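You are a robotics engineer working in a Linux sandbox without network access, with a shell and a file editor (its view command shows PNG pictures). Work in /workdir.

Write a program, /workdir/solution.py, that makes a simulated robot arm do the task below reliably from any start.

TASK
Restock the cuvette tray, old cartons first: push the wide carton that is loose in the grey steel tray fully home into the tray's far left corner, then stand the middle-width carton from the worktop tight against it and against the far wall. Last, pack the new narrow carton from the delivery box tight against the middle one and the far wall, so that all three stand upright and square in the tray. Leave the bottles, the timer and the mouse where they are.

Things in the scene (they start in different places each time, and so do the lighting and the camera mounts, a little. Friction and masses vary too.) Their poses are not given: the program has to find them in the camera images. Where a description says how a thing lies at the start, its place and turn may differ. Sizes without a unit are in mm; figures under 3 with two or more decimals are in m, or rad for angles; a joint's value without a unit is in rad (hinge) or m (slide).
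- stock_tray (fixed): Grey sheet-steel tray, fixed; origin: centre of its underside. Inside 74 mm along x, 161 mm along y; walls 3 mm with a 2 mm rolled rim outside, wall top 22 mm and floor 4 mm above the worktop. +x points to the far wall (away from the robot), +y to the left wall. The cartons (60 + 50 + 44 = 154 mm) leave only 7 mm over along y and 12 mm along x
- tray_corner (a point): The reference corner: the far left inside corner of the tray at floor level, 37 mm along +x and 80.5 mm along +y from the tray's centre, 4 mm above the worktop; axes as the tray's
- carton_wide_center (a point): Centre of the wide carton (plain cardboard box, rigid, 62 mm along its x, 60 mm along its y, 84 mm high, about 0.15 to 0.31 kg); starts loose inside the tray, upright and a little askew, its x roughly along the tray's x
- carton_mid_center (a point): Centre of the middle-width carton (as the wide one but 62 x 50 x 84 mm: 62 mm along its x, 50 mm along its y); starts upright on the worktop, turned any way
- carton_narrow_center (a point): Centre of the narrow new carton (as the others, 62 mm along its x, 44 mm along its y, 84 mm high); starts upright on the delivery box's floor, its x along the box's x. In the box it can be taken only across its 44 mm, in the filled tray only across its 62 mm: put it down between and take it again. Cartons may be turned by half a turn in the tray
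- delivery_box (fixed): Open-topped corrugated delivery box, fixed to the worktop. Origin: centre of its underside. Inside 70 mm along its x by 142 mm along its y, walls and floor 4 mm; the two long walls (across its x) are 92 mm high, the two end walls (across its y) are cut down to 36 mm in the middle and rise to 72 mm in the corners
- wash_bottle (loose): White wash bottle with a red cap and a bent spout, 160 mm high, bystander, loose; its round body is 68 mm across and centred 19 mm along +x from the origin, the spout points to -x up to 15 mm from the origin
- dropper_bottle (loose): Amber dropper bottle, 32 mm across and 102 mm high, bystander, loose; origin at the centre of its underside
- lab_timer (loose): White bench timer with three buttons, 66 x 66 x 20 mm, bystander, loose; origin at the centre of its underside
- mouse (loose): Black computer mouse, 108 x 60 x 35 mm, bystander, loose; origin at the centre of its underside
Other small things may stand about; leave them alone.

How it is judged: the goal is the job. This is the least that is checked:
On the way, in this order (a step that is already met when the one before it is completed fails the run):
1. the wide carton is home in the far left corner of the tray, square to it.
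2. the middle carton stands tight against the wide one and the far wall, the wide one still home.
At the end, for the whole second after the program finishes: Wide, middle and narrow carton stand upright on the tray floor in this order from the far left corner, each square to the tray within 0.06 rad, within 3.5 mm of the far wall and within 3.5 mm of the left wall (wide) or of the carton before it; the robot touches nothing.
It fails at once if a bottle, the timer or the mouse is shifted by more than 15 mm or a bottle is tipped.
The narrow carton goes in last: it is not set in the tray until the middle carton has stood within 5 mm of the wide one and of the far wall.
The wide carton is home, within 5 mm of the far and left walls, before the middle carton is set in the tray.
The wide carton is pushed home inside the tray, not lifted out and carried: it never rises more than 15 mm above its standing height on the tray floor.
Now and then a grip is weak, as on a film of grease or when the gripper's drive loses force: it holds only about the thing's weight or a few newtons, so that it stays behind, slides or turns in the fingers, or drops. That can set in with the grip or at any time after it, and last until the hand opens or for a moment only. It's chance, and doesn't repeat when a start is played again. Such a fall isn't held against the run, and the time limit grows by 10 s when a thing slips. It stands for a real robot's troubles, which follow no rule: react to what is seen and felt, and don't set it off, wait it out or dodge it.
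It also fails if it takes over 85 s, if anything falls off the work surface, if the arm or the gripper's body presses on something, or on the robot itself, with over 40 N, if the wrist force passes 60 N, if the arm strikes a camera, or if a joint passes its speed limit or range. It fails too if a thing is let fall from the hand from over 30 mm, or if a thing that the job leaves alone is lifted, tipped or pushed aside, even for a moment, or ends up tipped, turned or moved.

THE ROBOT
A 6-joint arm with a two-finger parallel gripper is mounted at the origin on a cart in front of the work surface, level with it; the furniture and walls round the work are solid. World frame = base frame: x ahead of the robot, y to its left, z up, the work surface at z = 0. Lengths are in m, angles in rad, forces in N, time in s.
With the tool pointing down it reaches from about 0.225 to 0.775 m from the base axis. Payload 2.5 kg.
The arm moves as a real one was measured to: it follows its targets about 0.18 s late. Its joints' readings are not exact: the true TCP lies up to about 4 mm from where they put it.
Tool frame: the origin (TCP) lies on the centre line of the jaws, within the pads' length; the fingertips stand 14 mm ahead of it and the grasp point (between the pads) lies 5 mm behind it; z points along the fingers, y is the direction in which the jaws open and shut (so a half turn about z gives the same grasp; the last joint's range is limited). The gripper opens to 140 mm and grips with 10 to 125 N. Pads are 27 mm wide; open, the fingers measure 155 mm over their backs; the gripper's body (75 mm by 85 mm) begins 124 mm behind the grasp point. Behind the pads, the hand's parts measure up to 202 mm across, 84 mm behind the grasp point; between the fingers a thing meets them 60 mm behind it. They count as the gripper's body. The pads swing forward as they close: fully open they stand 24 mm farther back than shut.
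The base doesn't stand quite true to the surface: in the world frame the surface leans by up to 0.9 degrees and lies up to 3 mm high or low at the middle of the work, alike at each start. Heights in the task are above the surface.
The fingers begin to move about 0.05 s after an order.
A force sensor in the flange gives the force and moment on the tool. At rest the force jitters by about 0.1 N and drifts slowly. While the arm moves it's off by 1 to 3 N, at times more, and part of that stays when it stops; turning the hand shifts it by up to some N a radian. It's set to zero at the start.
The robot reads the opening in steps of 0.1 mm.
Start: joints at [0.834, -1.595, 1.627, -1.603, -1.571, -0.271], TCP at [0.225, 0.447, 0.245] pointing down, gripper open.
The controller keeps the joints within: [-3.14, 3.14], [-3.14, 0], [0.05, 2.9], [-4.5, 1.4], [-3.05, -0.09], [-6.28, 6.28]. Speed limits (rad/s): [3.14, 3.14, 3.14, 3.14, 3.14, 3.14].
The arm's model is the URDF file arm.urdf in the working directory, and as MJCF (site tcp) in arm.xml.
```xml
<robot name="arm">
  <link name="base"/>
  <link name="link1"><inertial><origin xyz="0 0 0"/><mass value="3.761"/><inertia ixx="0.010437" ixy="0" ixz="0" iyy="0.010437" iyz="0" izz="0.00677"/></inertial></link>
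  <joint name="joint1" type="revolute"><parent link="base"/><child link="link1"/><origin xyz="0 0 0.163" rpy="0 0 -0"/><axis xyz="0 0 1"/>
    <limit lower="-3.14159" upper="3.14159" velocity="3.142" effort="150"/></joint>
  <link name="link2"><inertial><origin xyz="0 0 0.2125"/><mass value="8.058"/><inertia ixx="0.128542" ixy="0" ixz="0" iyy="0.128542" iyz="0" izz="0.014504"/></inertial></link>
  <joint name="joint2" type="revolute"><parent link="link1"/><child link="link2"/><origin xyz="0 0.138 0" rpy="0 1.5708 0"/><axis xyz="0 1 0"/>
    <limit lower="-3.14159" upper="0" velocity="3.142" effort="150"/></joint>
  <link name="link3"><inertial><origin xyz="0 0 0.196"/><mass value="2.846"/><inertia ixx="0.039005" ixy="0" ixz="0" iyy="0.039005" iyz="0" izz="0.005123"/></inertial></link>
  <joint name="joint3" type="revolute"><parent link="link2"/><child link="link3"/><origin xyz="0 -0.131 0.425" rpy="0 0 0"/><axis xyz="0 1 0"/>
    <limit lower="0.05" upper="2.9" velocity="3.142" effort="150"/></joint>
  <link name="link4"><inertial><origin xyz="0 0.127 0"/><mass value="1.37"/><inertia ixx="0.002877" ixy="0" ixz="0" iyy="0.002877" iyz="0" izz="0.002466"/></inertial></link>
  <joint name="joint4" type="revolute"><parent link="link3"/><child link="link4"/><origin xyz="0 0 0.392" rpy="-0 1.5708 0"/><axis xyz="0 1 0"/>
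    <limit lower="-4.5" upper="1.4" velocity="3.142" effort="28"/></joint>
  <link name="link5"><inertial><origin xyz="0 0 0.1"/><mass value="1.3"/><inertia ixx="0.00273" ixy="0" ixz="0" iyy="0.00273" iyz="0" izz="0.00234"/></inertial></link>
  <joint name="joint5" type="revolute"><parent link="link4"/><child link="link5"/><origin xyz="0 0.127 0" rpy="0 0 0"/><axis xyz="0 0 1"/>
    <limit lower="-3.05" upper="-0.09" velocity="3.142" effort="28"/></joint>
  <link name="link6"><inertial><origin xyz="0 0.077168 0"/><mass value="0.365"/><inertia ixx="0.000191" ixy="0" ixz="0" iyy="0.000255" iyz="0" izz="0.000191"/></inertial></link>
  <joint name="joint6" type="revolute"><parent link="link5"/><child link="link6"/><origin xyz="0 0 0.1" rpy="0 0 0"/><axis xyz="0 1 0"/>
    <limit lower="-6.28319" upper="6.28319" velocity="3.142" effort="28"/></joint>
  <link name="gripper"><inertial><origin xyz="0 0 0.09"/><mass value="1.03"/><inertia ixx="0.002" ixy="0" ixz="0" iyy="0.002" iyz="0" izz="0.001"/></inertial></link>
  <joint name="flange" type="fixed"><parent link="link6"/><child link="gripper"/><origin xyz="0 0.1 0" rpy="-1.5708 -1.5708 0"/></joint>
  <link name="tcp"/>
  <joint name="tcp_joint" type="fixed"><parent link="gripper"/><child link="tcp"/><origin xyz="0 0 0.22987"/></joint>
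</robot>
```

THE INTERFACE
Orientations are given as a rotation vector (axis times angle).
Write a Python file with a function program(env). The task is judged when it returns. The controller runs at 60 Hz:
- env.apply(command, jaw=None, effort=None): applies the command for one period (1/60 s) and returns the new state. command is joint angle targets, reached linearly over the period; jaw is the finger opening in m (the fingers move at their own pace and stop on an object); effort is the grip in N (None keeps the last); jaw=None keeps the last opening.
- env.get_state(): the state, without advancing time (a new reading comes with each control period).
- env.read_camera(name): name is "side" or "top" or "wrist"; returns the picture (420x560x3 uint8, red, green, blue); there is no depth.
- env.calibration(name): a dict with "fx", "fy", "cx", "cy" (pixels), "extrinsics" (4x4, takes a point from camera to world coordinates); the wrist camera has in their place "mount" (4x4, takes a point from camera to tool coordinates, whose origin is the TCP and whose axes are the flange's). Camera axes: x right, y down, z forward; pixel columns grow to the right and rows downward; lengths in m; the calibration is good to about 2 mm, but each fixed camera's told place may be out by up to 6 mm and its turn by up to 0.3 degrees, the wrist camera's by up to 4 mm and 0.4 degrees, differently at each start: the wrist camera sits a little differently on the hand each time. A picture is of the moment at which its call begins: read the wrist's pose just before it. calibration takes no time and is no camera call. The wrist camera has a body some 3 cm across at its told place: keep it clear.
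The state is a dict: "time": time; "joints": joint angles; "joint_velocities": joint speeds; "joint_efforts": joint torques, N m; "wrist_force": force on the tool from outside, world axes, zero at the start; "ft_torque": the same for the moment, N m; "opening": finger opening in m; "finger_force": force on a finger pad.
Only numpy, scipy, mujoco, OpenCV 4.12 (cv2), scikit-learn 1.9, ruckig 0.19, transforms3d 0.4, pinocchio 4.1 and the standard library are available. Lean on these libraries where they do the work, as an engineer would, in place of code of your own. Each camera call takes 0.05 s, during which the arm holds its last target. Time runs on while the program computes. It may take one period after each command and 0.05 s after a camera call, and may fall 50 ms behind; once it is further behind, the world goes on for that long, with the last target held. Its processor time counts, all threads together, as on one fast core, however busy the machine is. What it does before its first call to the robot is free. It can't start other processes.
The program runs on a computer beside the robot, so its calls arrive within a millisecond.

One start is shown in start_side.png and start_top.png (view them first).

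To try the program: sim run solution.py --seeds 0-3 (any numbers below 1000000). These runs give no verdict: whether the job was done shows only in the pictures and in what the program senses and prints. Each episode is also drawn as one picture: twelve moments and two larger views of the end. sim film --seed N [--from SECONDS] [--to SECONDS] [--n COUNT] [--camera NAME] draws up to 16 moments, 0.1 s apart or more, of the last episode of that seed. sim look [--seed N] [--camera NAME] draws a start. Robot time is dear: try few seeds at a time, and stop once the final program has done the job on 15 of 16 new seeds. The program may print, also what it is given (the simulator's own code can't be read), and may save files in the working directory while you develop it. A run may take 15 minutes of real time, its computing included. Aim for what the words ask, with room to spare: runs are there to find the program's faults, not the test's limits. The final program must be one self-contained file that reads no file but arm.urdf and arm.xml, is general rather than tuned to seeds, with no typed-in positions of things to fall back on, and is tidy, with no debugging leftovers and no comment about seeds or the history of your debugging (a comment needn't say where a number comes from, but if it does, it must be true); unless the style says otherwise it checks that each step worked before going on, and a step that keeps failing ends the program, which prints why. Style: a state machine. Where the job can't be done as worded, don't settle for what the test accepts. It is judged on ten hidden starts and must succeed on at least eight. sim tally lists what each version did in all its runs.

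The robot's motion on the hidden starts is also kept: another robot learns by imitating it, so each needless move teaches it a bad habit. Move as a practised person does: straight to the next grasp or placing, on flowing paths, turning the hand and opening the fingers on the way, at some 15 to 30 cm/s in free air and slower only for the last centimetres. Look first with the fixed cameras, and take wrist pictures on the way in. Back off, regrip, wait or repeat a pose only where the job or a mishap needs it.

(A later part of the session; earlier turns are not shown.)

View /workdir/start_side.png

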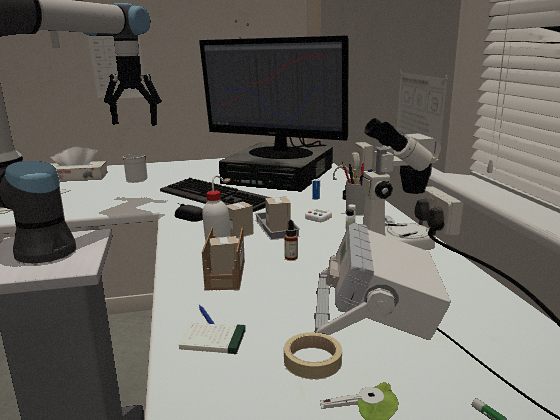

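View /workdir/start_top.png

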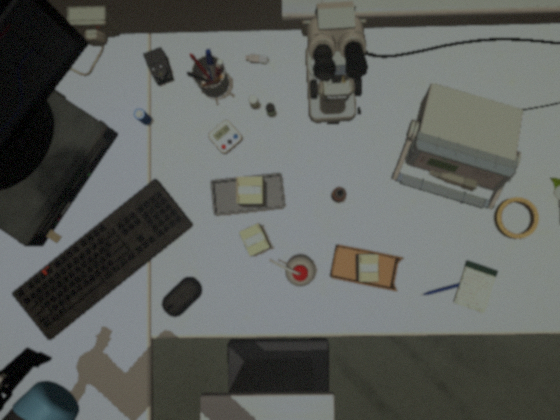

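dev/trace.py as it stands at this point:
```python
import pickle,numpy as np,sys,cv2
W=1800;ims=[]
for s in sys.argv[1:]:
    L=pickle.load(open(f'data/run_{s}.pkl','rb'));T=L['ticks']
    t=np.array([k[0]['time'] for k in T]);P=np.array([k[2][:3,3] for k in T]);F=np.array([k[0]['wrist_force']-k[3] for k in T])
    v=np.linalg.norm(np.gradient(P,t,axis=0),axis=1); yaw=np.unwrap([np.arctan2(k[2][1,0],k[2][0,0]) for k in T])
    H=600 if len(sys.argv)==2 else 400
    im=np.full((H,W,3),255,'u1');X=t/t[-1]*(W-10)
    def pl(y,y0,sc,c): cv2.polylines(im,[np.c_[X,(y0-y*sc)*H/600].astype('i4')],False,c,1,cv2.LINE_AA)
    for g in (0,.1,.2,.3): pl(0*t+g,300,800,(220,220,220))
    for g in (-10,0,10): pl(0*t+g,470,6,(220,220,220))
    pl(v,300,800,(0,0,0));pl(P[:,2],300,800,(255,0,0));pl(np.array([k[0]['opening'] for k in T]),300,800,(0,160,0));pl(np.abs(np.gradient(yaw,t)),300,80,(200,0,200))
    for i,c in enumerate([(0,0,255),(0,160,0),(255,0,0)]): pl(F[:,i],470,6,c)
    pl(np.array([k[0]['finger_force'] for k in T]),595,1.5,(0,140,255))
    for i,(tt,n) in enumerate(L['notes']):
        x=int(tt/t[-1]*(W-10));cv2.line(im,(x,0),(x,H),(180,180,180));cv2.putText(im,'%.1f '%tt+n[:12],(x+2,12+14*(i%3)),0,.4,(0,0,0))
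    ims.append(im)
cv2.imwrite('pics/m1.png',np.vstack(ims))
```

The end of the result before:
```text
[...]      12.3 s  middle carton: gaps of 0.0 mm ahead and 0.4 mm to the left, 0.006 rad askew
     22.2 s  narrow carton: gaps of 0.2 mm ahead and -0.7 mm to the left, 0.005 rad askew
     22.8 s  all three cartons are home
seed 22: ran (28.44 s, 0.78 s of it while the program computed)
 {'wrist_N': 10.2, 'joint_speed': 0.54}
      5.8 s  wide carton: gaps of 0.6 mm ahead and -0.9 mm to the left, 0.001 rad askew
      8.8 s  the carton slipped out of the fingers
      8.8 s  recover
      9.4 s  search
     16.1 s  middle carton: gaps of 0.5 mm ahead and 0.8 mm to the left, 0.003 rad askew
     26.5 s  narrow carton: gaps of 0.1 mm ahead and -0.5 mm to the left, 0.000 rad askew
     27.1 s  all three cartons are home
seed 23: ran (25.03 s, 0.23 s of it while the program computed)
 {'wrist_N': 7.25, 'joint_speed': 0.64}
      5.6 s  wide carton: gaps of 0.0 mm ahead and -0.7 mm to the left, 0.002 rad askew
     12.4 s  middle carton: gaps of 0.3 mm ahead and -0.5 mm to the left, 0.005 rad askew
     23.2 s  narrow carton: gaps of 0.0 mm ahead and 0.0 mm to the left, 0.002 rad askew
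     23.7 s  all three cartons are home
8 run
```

```bash
cd /workdir; cat > dev/slip.py <<'E'
import pickle,numpy as np,sys
np.set_printoptions(precision=1,suppress=True,linewidth=200)
for s in sys.argv[1:]:
    L=pickle.load(open(f'data/run_{s}.pkl','rb'))
    for t,n in L['notes']:
        if 'slipped' in n or 'weak' in n or 'shifted' in n or 'met' in n:
            print(s,round(t,2),n)
            for st,p,T,rf,j in L['ticks'][::4]:
                if t-.9<st['time']<t+.25: print('  ',round(st['time'],2),T[:3,3]*1e3,round(st['opening']*1e3,1),round(st['finger_force'],1),st['wrist_force']-rf)
E
python dev/slip.py 16 19 20 22; python dev/trace.py 16 19 20 22; awk "/^seed 20:/{f=1} f&&/KEY/{exit} f" out.txt; grep -A1 's  search' out.txt
```

View /workdir/pics/m1.png

```text
16 15.69 the carton slipped out of the fingers
   14.81 [ 491.5 -359.9   56.6] 60.1 0.0 [ 0.3  0.1 -0. ]
   14.88 [ 491.5 -359.9   56.1] 43.8 5.6 [-0.1 -0.2  6.8]
   14.94 [ 491.6 -360.    56.1] 43.4 25.4 [-1.3  1.   6.3]
   15.01 [ 491.6 -360.    56.1] 43.4 25.4 [-1.2  1.5  7.4]
   15.07 [ 491.6 -360.    56.1] 43.4 25.2 [0.1 0.4 3.4]
   15.14 [ 491.6 -360.    56. ] 43.4 25.3 [-0.4 -0.   3.1]
   15.21 [ 491.5 -359.9   56. ] 43.4 25.0 [-0.  -0.2 -0.4]
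   15.28 [ 491.4 -359.8   56.4] 43.4 24.8 [ 0.2 -0.1 -1.8]
   15.34 [ 491.4 -359.7   57.5] 43.4 24.8 [-0.4  0.3 -2.3]
   15.41 [ 491.3 -359.6   60.1] 43.4 24.8 [-0.6 -0.5 -2.1]
   15.47 [ 491.3 -359.6   65.3] 43.2 24.8 [-0.4 -0.6 -2.2]
   15.54 [ 491.3 -359.7   73.8] 43.1 24.8 [-0.3 -0.3 -1.2]
   15.61 [ 491.4 -359.8   85.7] 42.6 24.8 [-0.2  1.  -0.8]
   15.68 [ 491.6 -360.   100.2] 41.6 24.6 [ 0.4  0.4 -0.5]
   15.74 [ 491.8 -360.3  115.9] 37.0 0.0 [0.1 0.3 3.2]
   15.81 [ 492.6 -361.1  123.8] 51.2 0.0 [0.1 0.1 6. ]
   15.88 [ 492.  -360.5  118.5] 65.3 0.0 [ 0.3  0.6 -0.1]
16 24.15 the carton slipped out of the fingers
   23.32 [ 539.6 -239.6   49.3] 95.7 0.0 [ 1.6 -0.4 -0.1]
   23.38 [ 539.6 -239.5   49.3] 79.8 0.0 [ 1.9 -0.5 -0.3]
   23.45 [ 539.6 -239.5   49.3] 63.2 0.0 [ 1.9 -0.3  0.1]
   23.52 [ 539.6 -239.6   49.4] 61.4 25.8 [ 1.7 -0.4  2.3]
   23.58 [ 539.6 -239.6   49.4] 61.4 25.8 [ 2.  -0.4  1.4]
   23.65 [ 539.6 -239.6   49.4] 61.4 25.7 [ 2.4 -0.3  0.4]
   23.72 [ 539.4 -239.5   49.7] 61.4 25.9 [ 2.1 -0.3 -2.4]
   23.78 [ 539.4 -239.2   51.5] 61.7 8.2 [ 1.4 -0.2 -1.7]
   23.85 [ 539.7 -238.3   55.9] 61.7 7.0 [ 0.7 -0.2 -1.9]
   23.92 [ 540.8 -235.4   63.2] 61.7 5.8 [ 0.2 -1.5 -1.7]
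   23.98 [ 543.1 -229.7   72.7] 61.7 4.9 [-0.8 -1.3 -0.4]
   24.05 [ 546.8 -220.4   82.8] 61.6 5.9 [ 0.  -0.7  0.3]
   24.12 [ 551.6 -208.1   91.9] 61.0 7.2 [-0.2 -0.6 -0.5]
   24.18 [ 557.2 -193.5   98.6] 55.3 0.0 [ 1.  -0.3  0.7]
   24.25 [ 563.1 -177.9  102. ] 65.0 0.0 [1.6 1.4 2.3]
   24.32 [ 568.1 -163.7  101.7] 81.4 0.0 [ 1.5  1.  -0.9]
   24.38 [ 571.5 -153.3  101. ] 83.9 0.0 [ 1.3  2.1 -1.1]
19 14.68 the grip is weak
   13.8 [ 568.7 -227.7   56.1] 43.8 6.4 [-2.8 11.2  7.7]
   13.87 [ 568.9 -227.7   56.1] 43.4 25.7 [-1.7  1.3  6. ]
   13.93 [ 568.9 -227.7   56.1] 43.4 25.7 [-2.   2.   6.9]
   14.0 [ 568.9 -227.7   56.1] 43.4 25.4 [-0.   0.6  2.7]
   14.07 [ 568.9 -227.7   56. ] 43.4 25.5 [0.  0.9 2.5]
   14.13 [ 568.8 -227.7   56. ] 43.4 25.3 [-0.5 -0.1 -0.1]
   14.2 [ 568.6 -227.6   56.2] 43.4 25.1 [-0.3  0.4 -1.3]
   14.27 [ 568.6 -227.6   57. ] 43.4 25.1 [ 0.7  0.3 -2.1]
   14.33 [ 568.6 -227.6   58.8] 43.4 25.1 [ 0.3 -0.1 -1.5]
   14.4 [ 568.5 -227.5   62.5] 43.4 25.1 [ 0.4 -0.6 -1.7]
   14.47 [ 568.5 -227.5   69.2] 43.5 22.2 [ 0.2  0.4 -2.2]
   14.53 [ 568.6 -227.6   79.4] 43.5 20.8 [-0.4 -0.3 -1.5]
   14.6 [ 568.7 -227.7   92.7] 43.5 16.9 [-0.1  0.8 -0.7]
   14.67 [ 569.  -227.9  108. ] 43.4 10.5 [0.5 0.2 0.6]
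   14.73 [ 569.2 -228.   123.6] 37.3 0.0 [-0.1  0.4  2.4]
   14.8 [ 569.7 -228.2  132. ] 42.9 0.0 [ 0.1 -0.6  4.2]
   14.87 [ 569.2 -227.7  130.4] 59.4 0.0 [-0.1  0.7  0.6]
19 14.72 the carton slipped out of the fingers
   13.87 [ 568.9 -227.7   56.1] 43.4 25.7 [-1.7  1.3  6. ]
   13.93 [ 568.9 -227.7   56.1] 43.4 25.7 [-2.   2.   6.9]
   14.0 [ 568.9 -227.7   56.1] 43.4 25.4 [-0.   0.6  2.7]
   14.07 [ 568.9 -227.7   56. ] 43.4 25.5 [0.  0.9 2.5]
   14.13 [ 568.8 -227.7   56. ] 43.4 25.3 [-0.5 -0.1 -0.1]
   14.2 [ 568.6 -227.6   56.2] 43.4 25.1 [-0.3  0.4 -1.3]
   14.27 [ 568.6 -227.6   57. ] 43.4 25.1 [ 0.7  0.3 -2.1]
   14.33 [ 568.6 -227.6   58.8] 43.4 25.1 [ 0.3 -0.1 -1.5]
   14.4 [ 568.5 -227.5   62.5] 43.4 25.1 [ 0.4 -0.6 -1.7]
   14.47 [ 568.5 -227.5   69.2] 43.5 22.2 [ 0.2  0.4 -2.2]
   14.53 [ 568.6 -227.6   79.4] 43.5 20.8 [-0.4 -0.3 -1.5]
   14.6 [ 568.7 -227.7   92.7] 43.5 16.9 [-0.1  0.8 -0.7]
   14.67 [ 569.  -227.9  108. ] 43.4 10.5 [0.5 0.2 0.6]
   14.73 [ 569.2 -228.   123.6] 37.3 0.0 [-0.1  0.4  2.4]
   14.8 [ 569.7 -228.2  132. ] 42.9 0.0 [ 0.1 -0.6  4.2]
   14.87 [ 569.2 -227.7  130.4] 59.4 0.0 [-0.1  0.7  0.6]
   14.93 [ 568.6 -227.1  127.4] 65.9 0.0 [-0.2  0.3 -0.7]
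20 15.37 the carton slipped out of the fingers
   14.48 [ 497.7 -373.    56.3] 52.0 0.0 [0.4 0.5 0.6]
   14.55 [ 497.9 -373.1   56.3] 43.4 24.9 [0.3 1.  6.9]
   14.62 [ 497.9 -373.1   56.3] 43.4 24.9 [-0.5  1.2  7.6]
   14.68 [ 497.9 -373.1   56.3] 43.4 25.0 [-0.5  1.7  8.4]
   14.75 [ 497.9 -373.1   56.1] 43.4 25.2 [1.2 0.  3. ]
   14.82 [ 497.9 -373.1   56.1] 43.4 25.1 [ 0.  -0.7  2.2]
   14.88 [ 497.7 -373.    56.2] 43.4 24.8 [-0.4 -0.3 -0.8]
   14.95 [ 497.6 -372.9   56.5] 43.4 24.8 [ 0.4 -0.2 -1.7]
   15.02 [ 497.5 -372.8   57.7] 43.4 24.8 [ 0.7 -0.2 -2.2]
   15.08 [ 497.5 -372.7   60.3] 43.4 24.8 [ 1.3 -1.  -2.3]
   15.15 [ 497.5 -372.7   65.4] 43.2 24.8 [ 0.4 -0.6 -2. ]
   15.22 [ 497.5 -372.7   73.9] 43.1 24.8 [ 0.5 -0.6 -1.8]
   15.28 [ 497.6 -372.9   85.7] 42.6 24.8 [ 0.9 -0.1 -1.5]
   15.35 [ 497.8 -373.1  100.1] 41.6 24.6 [0.4 0.  0.5]
   15.42 [ 498.  -373.3  115.9] 37.0 0.0 [1.2 0.3 3.4]
   15.48 [ 498.8 -374.2  123.8] 51.2 0.0 [0.5 0.1 6.4]
   15.55 [ 498.2 -373.5  118.5] 65.3 0.0 [-0.   0.4 -0.9]
20 23.45 the grip is weak
   22.62 [ 409.8 -230.    49.6] 98.0 0.0 [-2.4  0.5  0.1]
   22.68 [ 409.8 -230.    49.5] 98.0 0.0 [-2.  -0.2 -0.4]
   22.75 [ 409.5 -230.    49.4] 98.0 0.0 [-2.1 -0.6 -0. ]
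   22.82 [ 408.6 -230.    49.3] 98.0 0.0 [-1.2 -0.6 -0.1]
   22.88 [ 407.7 -230.    49.3] 98.0 0.0 [-0.8 -0.4  0. ]
   22.95 [ 407.1 -230.    49.3] 98.0 0.0 [-0.9  0.4  0.4]
   23.02 [ 406.8 -230.1   49.3] 92.2 0.0 [-1.1  0.1 -0.1]
   23.08 [ 406.6 -230.1   49.3] 75.7 0.0 [-1.1  0.1 -0.5]
   23.15 [ 406.7 -230.1   49.5] 61.4 25.0 [-2.5  0.8  4.2]
   23.22 [ 406.7 -230.2   49.5] 61.4 25.4 [ 0.  -0.3  2.8]
   23.28 [ 406.7 -230.2   49.5] 61.4 25.4 [ 0.2 -0.2  2.5]
   23.35 [ 406.6 -230.2   49.6] 61.4 25.7 [-0.4 -0.9  0.6]
   23.42 [ 406.4 -230.    50. ] 61.7 10.5 [-0.8 -0.5 -1.7]
   23.48 [ 406.4 -229.9   52.5] 61.9 5.2 [-0.3 -0.4 -1.8]
   23.55 [ 406.5 -230.1   55.9] 61.9 4.6 [-2.1 -0.4  1.1]
   23.62 [ 406.6 -230.2   56.3] 61.9 4.6 [-1.8 -0.4  0.6]
   23.68 [ 406.5 -230.1   55.8] 61.9 4.7 [-0.5 -0.1  0.1]
22 8.8 the carton slipped out of the fingers
   7.97 [506.1 131.9  54.3] 83.9 0.0 [-0.1  0.2 -0.7]
   8.03 [506.2 131.9  51.7] 83.9 0.0 [-0.1 -0.3 -0.1]
   8.1 [506.2 131.9  50.4] 78.1 0.0 [ 0.1 -0.6 -0. ]
   8.17 [506.2 131.9  49.8] 61.7 6.9 [-2.5  0.1  9.7]
   8.23 [506.5 131.9  49.9] 61.4 26.3 [-2.4 -0.6  8.5]
   8.3 [506.5 131.9  49.9] 61.4 26.4 [-2.8 -0.9  9.5]
   8.37 [506.5 131.9  49.9] 61.4 25.8 [ 0.5 -0.3  2.2]
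   8.43 [506.3 131.9  49.9] 61.4 25.5 [ 0.1 -0.1 -2.4]
   8.5 [505.9 131.9  51.5] 61.6 20.4 [-0.3 -0.6 -3.1]
   8.57 [505.9 131.9  56. ] 61.6 15.5 [ 0.4 -0.4 -2.7]
   8.63 [506.  131.8  64.1] 61.6 12.6 [-0.4  0.5 -1.8]
   8.7 [506.5 131.2  75.8] 61.6 9.6 [-0.7  0.  -1.5]
   8.77 [508.1 129.1  90.3] 61.2 12.9 [-0.9  0.6 -1.5]
   8.83 [511.2 124.5 106.3] 55.3 0.0 [0.3 0.4 0.9]
   8.9 [516.7 117.  117.8] 65.0 0.0 [ 0.  -0.9  6.8]
   8.97 [521.5 108.5 114.4] 81.4 0.0 [ 1.6 -2.1 -1.4]
   9.03 [524.5 101.7 108.8] 83.9 0.0 [ 0.1 -0.8 -2.1]
seed 20: ran (31.77 s, 0.85 s of it while the program computed)
  peaks (forces smoothed over 0.04 s; joint_speed as a share of its limit): {'wrist_N': 14.91, 'joint_speed': 0.54}
  printed:
      0.0 s  survey
      0.0 s  approach_tray
            fit wide [-0.6  8.4 -0. ] [1.9 1.7 2.2 1.8] 1.38
            fit tray [-2.   8.1 -0.9] [2.  2.3 1.1 2.3] 1.2
      3.4 s  push
      5.6 s  check
            fit wide [-0.8 -1.1  1.6] [0.8 1.6 1.5 1.7] 1.09
            fit tray [-0.2 -1.6  0.4] [1.5 nan 1.8 1.5] 1.12
      6.1 s  wide carton: gaps of 0.8 mm ahead and -0.5 mm to the left, 0.028 rad askew
      6.1 s  fetch
            fit middle [ 1.   1.1 -0.8] [1.4 1.7 1.5 2.3] 1.31
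      7.3 s  grasp
      8.4 s  carry
            fit held -4.0 [2.3 2.3 0. ] [2.1 2.9 2.  2.2] 1.51
     10.7 s  seat
     11.6 s  check
            fit middle [-1.5 -2.8 -0.2] [1.6 1.1 2.7 0.7] 1.2
            fit tray [-2.5 -0.4 -0.3] [nan 2.1 2.1 0.8] 1.05
            fit wide [-1.2 -0.1 -3.3] [1.1 1.5 2.2 0.4] 1.09
     12.0 s  middle carton: gaps of 1.3 mm ahead and 2.4 mm to the left, 0.003 rad askew
     12.0 s  fetch
            fit narrow [-0.8  2.5  0. ] [2.2 2.6 2.4 2.6] 1.56
     13.6 s  grasp
     14.6 s  set_down
     15.4 s  the carton slipped out of the fingers
     15.4 s  recover
     16.0 s  search
            fit search [-2.   1.7 27.1] [2.5 2.4 2.3 2.6] 1.56
     16.4 s  fetch
            fit narrow [ 0.6  0.  -0.1] [2.4 2.6 2.5 2.6] 1.59
     17.6 s  grasp
     18.7 s  set_down
            fit held -4.0 [2.2 2.2 0. ] [1.2 1.5 1.8 2.4] 1.3
     21.4 s  regrip
            fit narrow [-3.5 -0.   0.5] [1.2 0.8 2.2 1.8] 1.2
     22.5 s  grasp
     23.2 s  carry
     23.4 s  the grip is weak
     23.4 s  recover
     23.4 s  put_down
            fit held 2.0 [1.3 2.3 0. ] [2.4 3.  2.1 2. ] 1.54
     25.3 s  regrip
            fit narrow [-1.5 -2.2  1.1] [1.3 1.3 1.9 1.7] 1.14
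     25.4 s  grasp
     26.0 s  carry
            fit held -4.0 [2.1 2.2 0. ] [2.1 3.  2.1 2. ] 1.52
     28.1 s  seat
     29.2 s  check
            fit narrow [-1.5 -2.2  0.8] [0.7 1.6 1.8 1.5] 1.16
            fit tray [-1.9  1.2  0.2] [nan 2.4 nan nan] 0.92
            fit wide [0.  1.3 1.5] [0.5 2.  1.6 0.3] 1.0
            fit middle [-0.4  1.6 -2.5] [1.6 0.7 1.1 0.4] 0.96
            fit narrow [-0.7 -0.3 -0. ] [2.  1.5 1.7 0.5] 1.16
            fit tray [-2.2 -0.5  0.2] [nan 2.5 nan nan] 0.96
            fit wide [0.  0.8 0.8] [2.4 2.5 1.6 0.3] 1.23
            fit middle [-0.1 -1.7  3.3] [2.5 1.6 0.6 0.7] 1.12
     30.2 s  narrow carton: gaps of 1.3 mm ahead and 0.2 mm to the left, 0.014 rad askew
     30.2 s  finish
     30.4 s  all three cartons are home
     16.3 s  search
            fit search [-1.6 -0.5 12.7] [2.7 2.1 2.4 2.2] 1.54
--
     24.8 s  search
            fit search [  2.  -29.6  -4.2] [2.4 2.4 2.7 2. ] 1.53
--
     15.3 s  search
            fit search [2.3 0.3 2.2] [2.3 3.2 2.3 2.1] 1.57
--
     16.0 s  search
            fit search [-2.   1.7 27.1] [2.5 2.4 2.3 2.6] 1.56
--
      9.4 s  search
            fit search [ -2.9   3.7 -65. ] [2.  1.9 2.9 2. ] 1.48
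```

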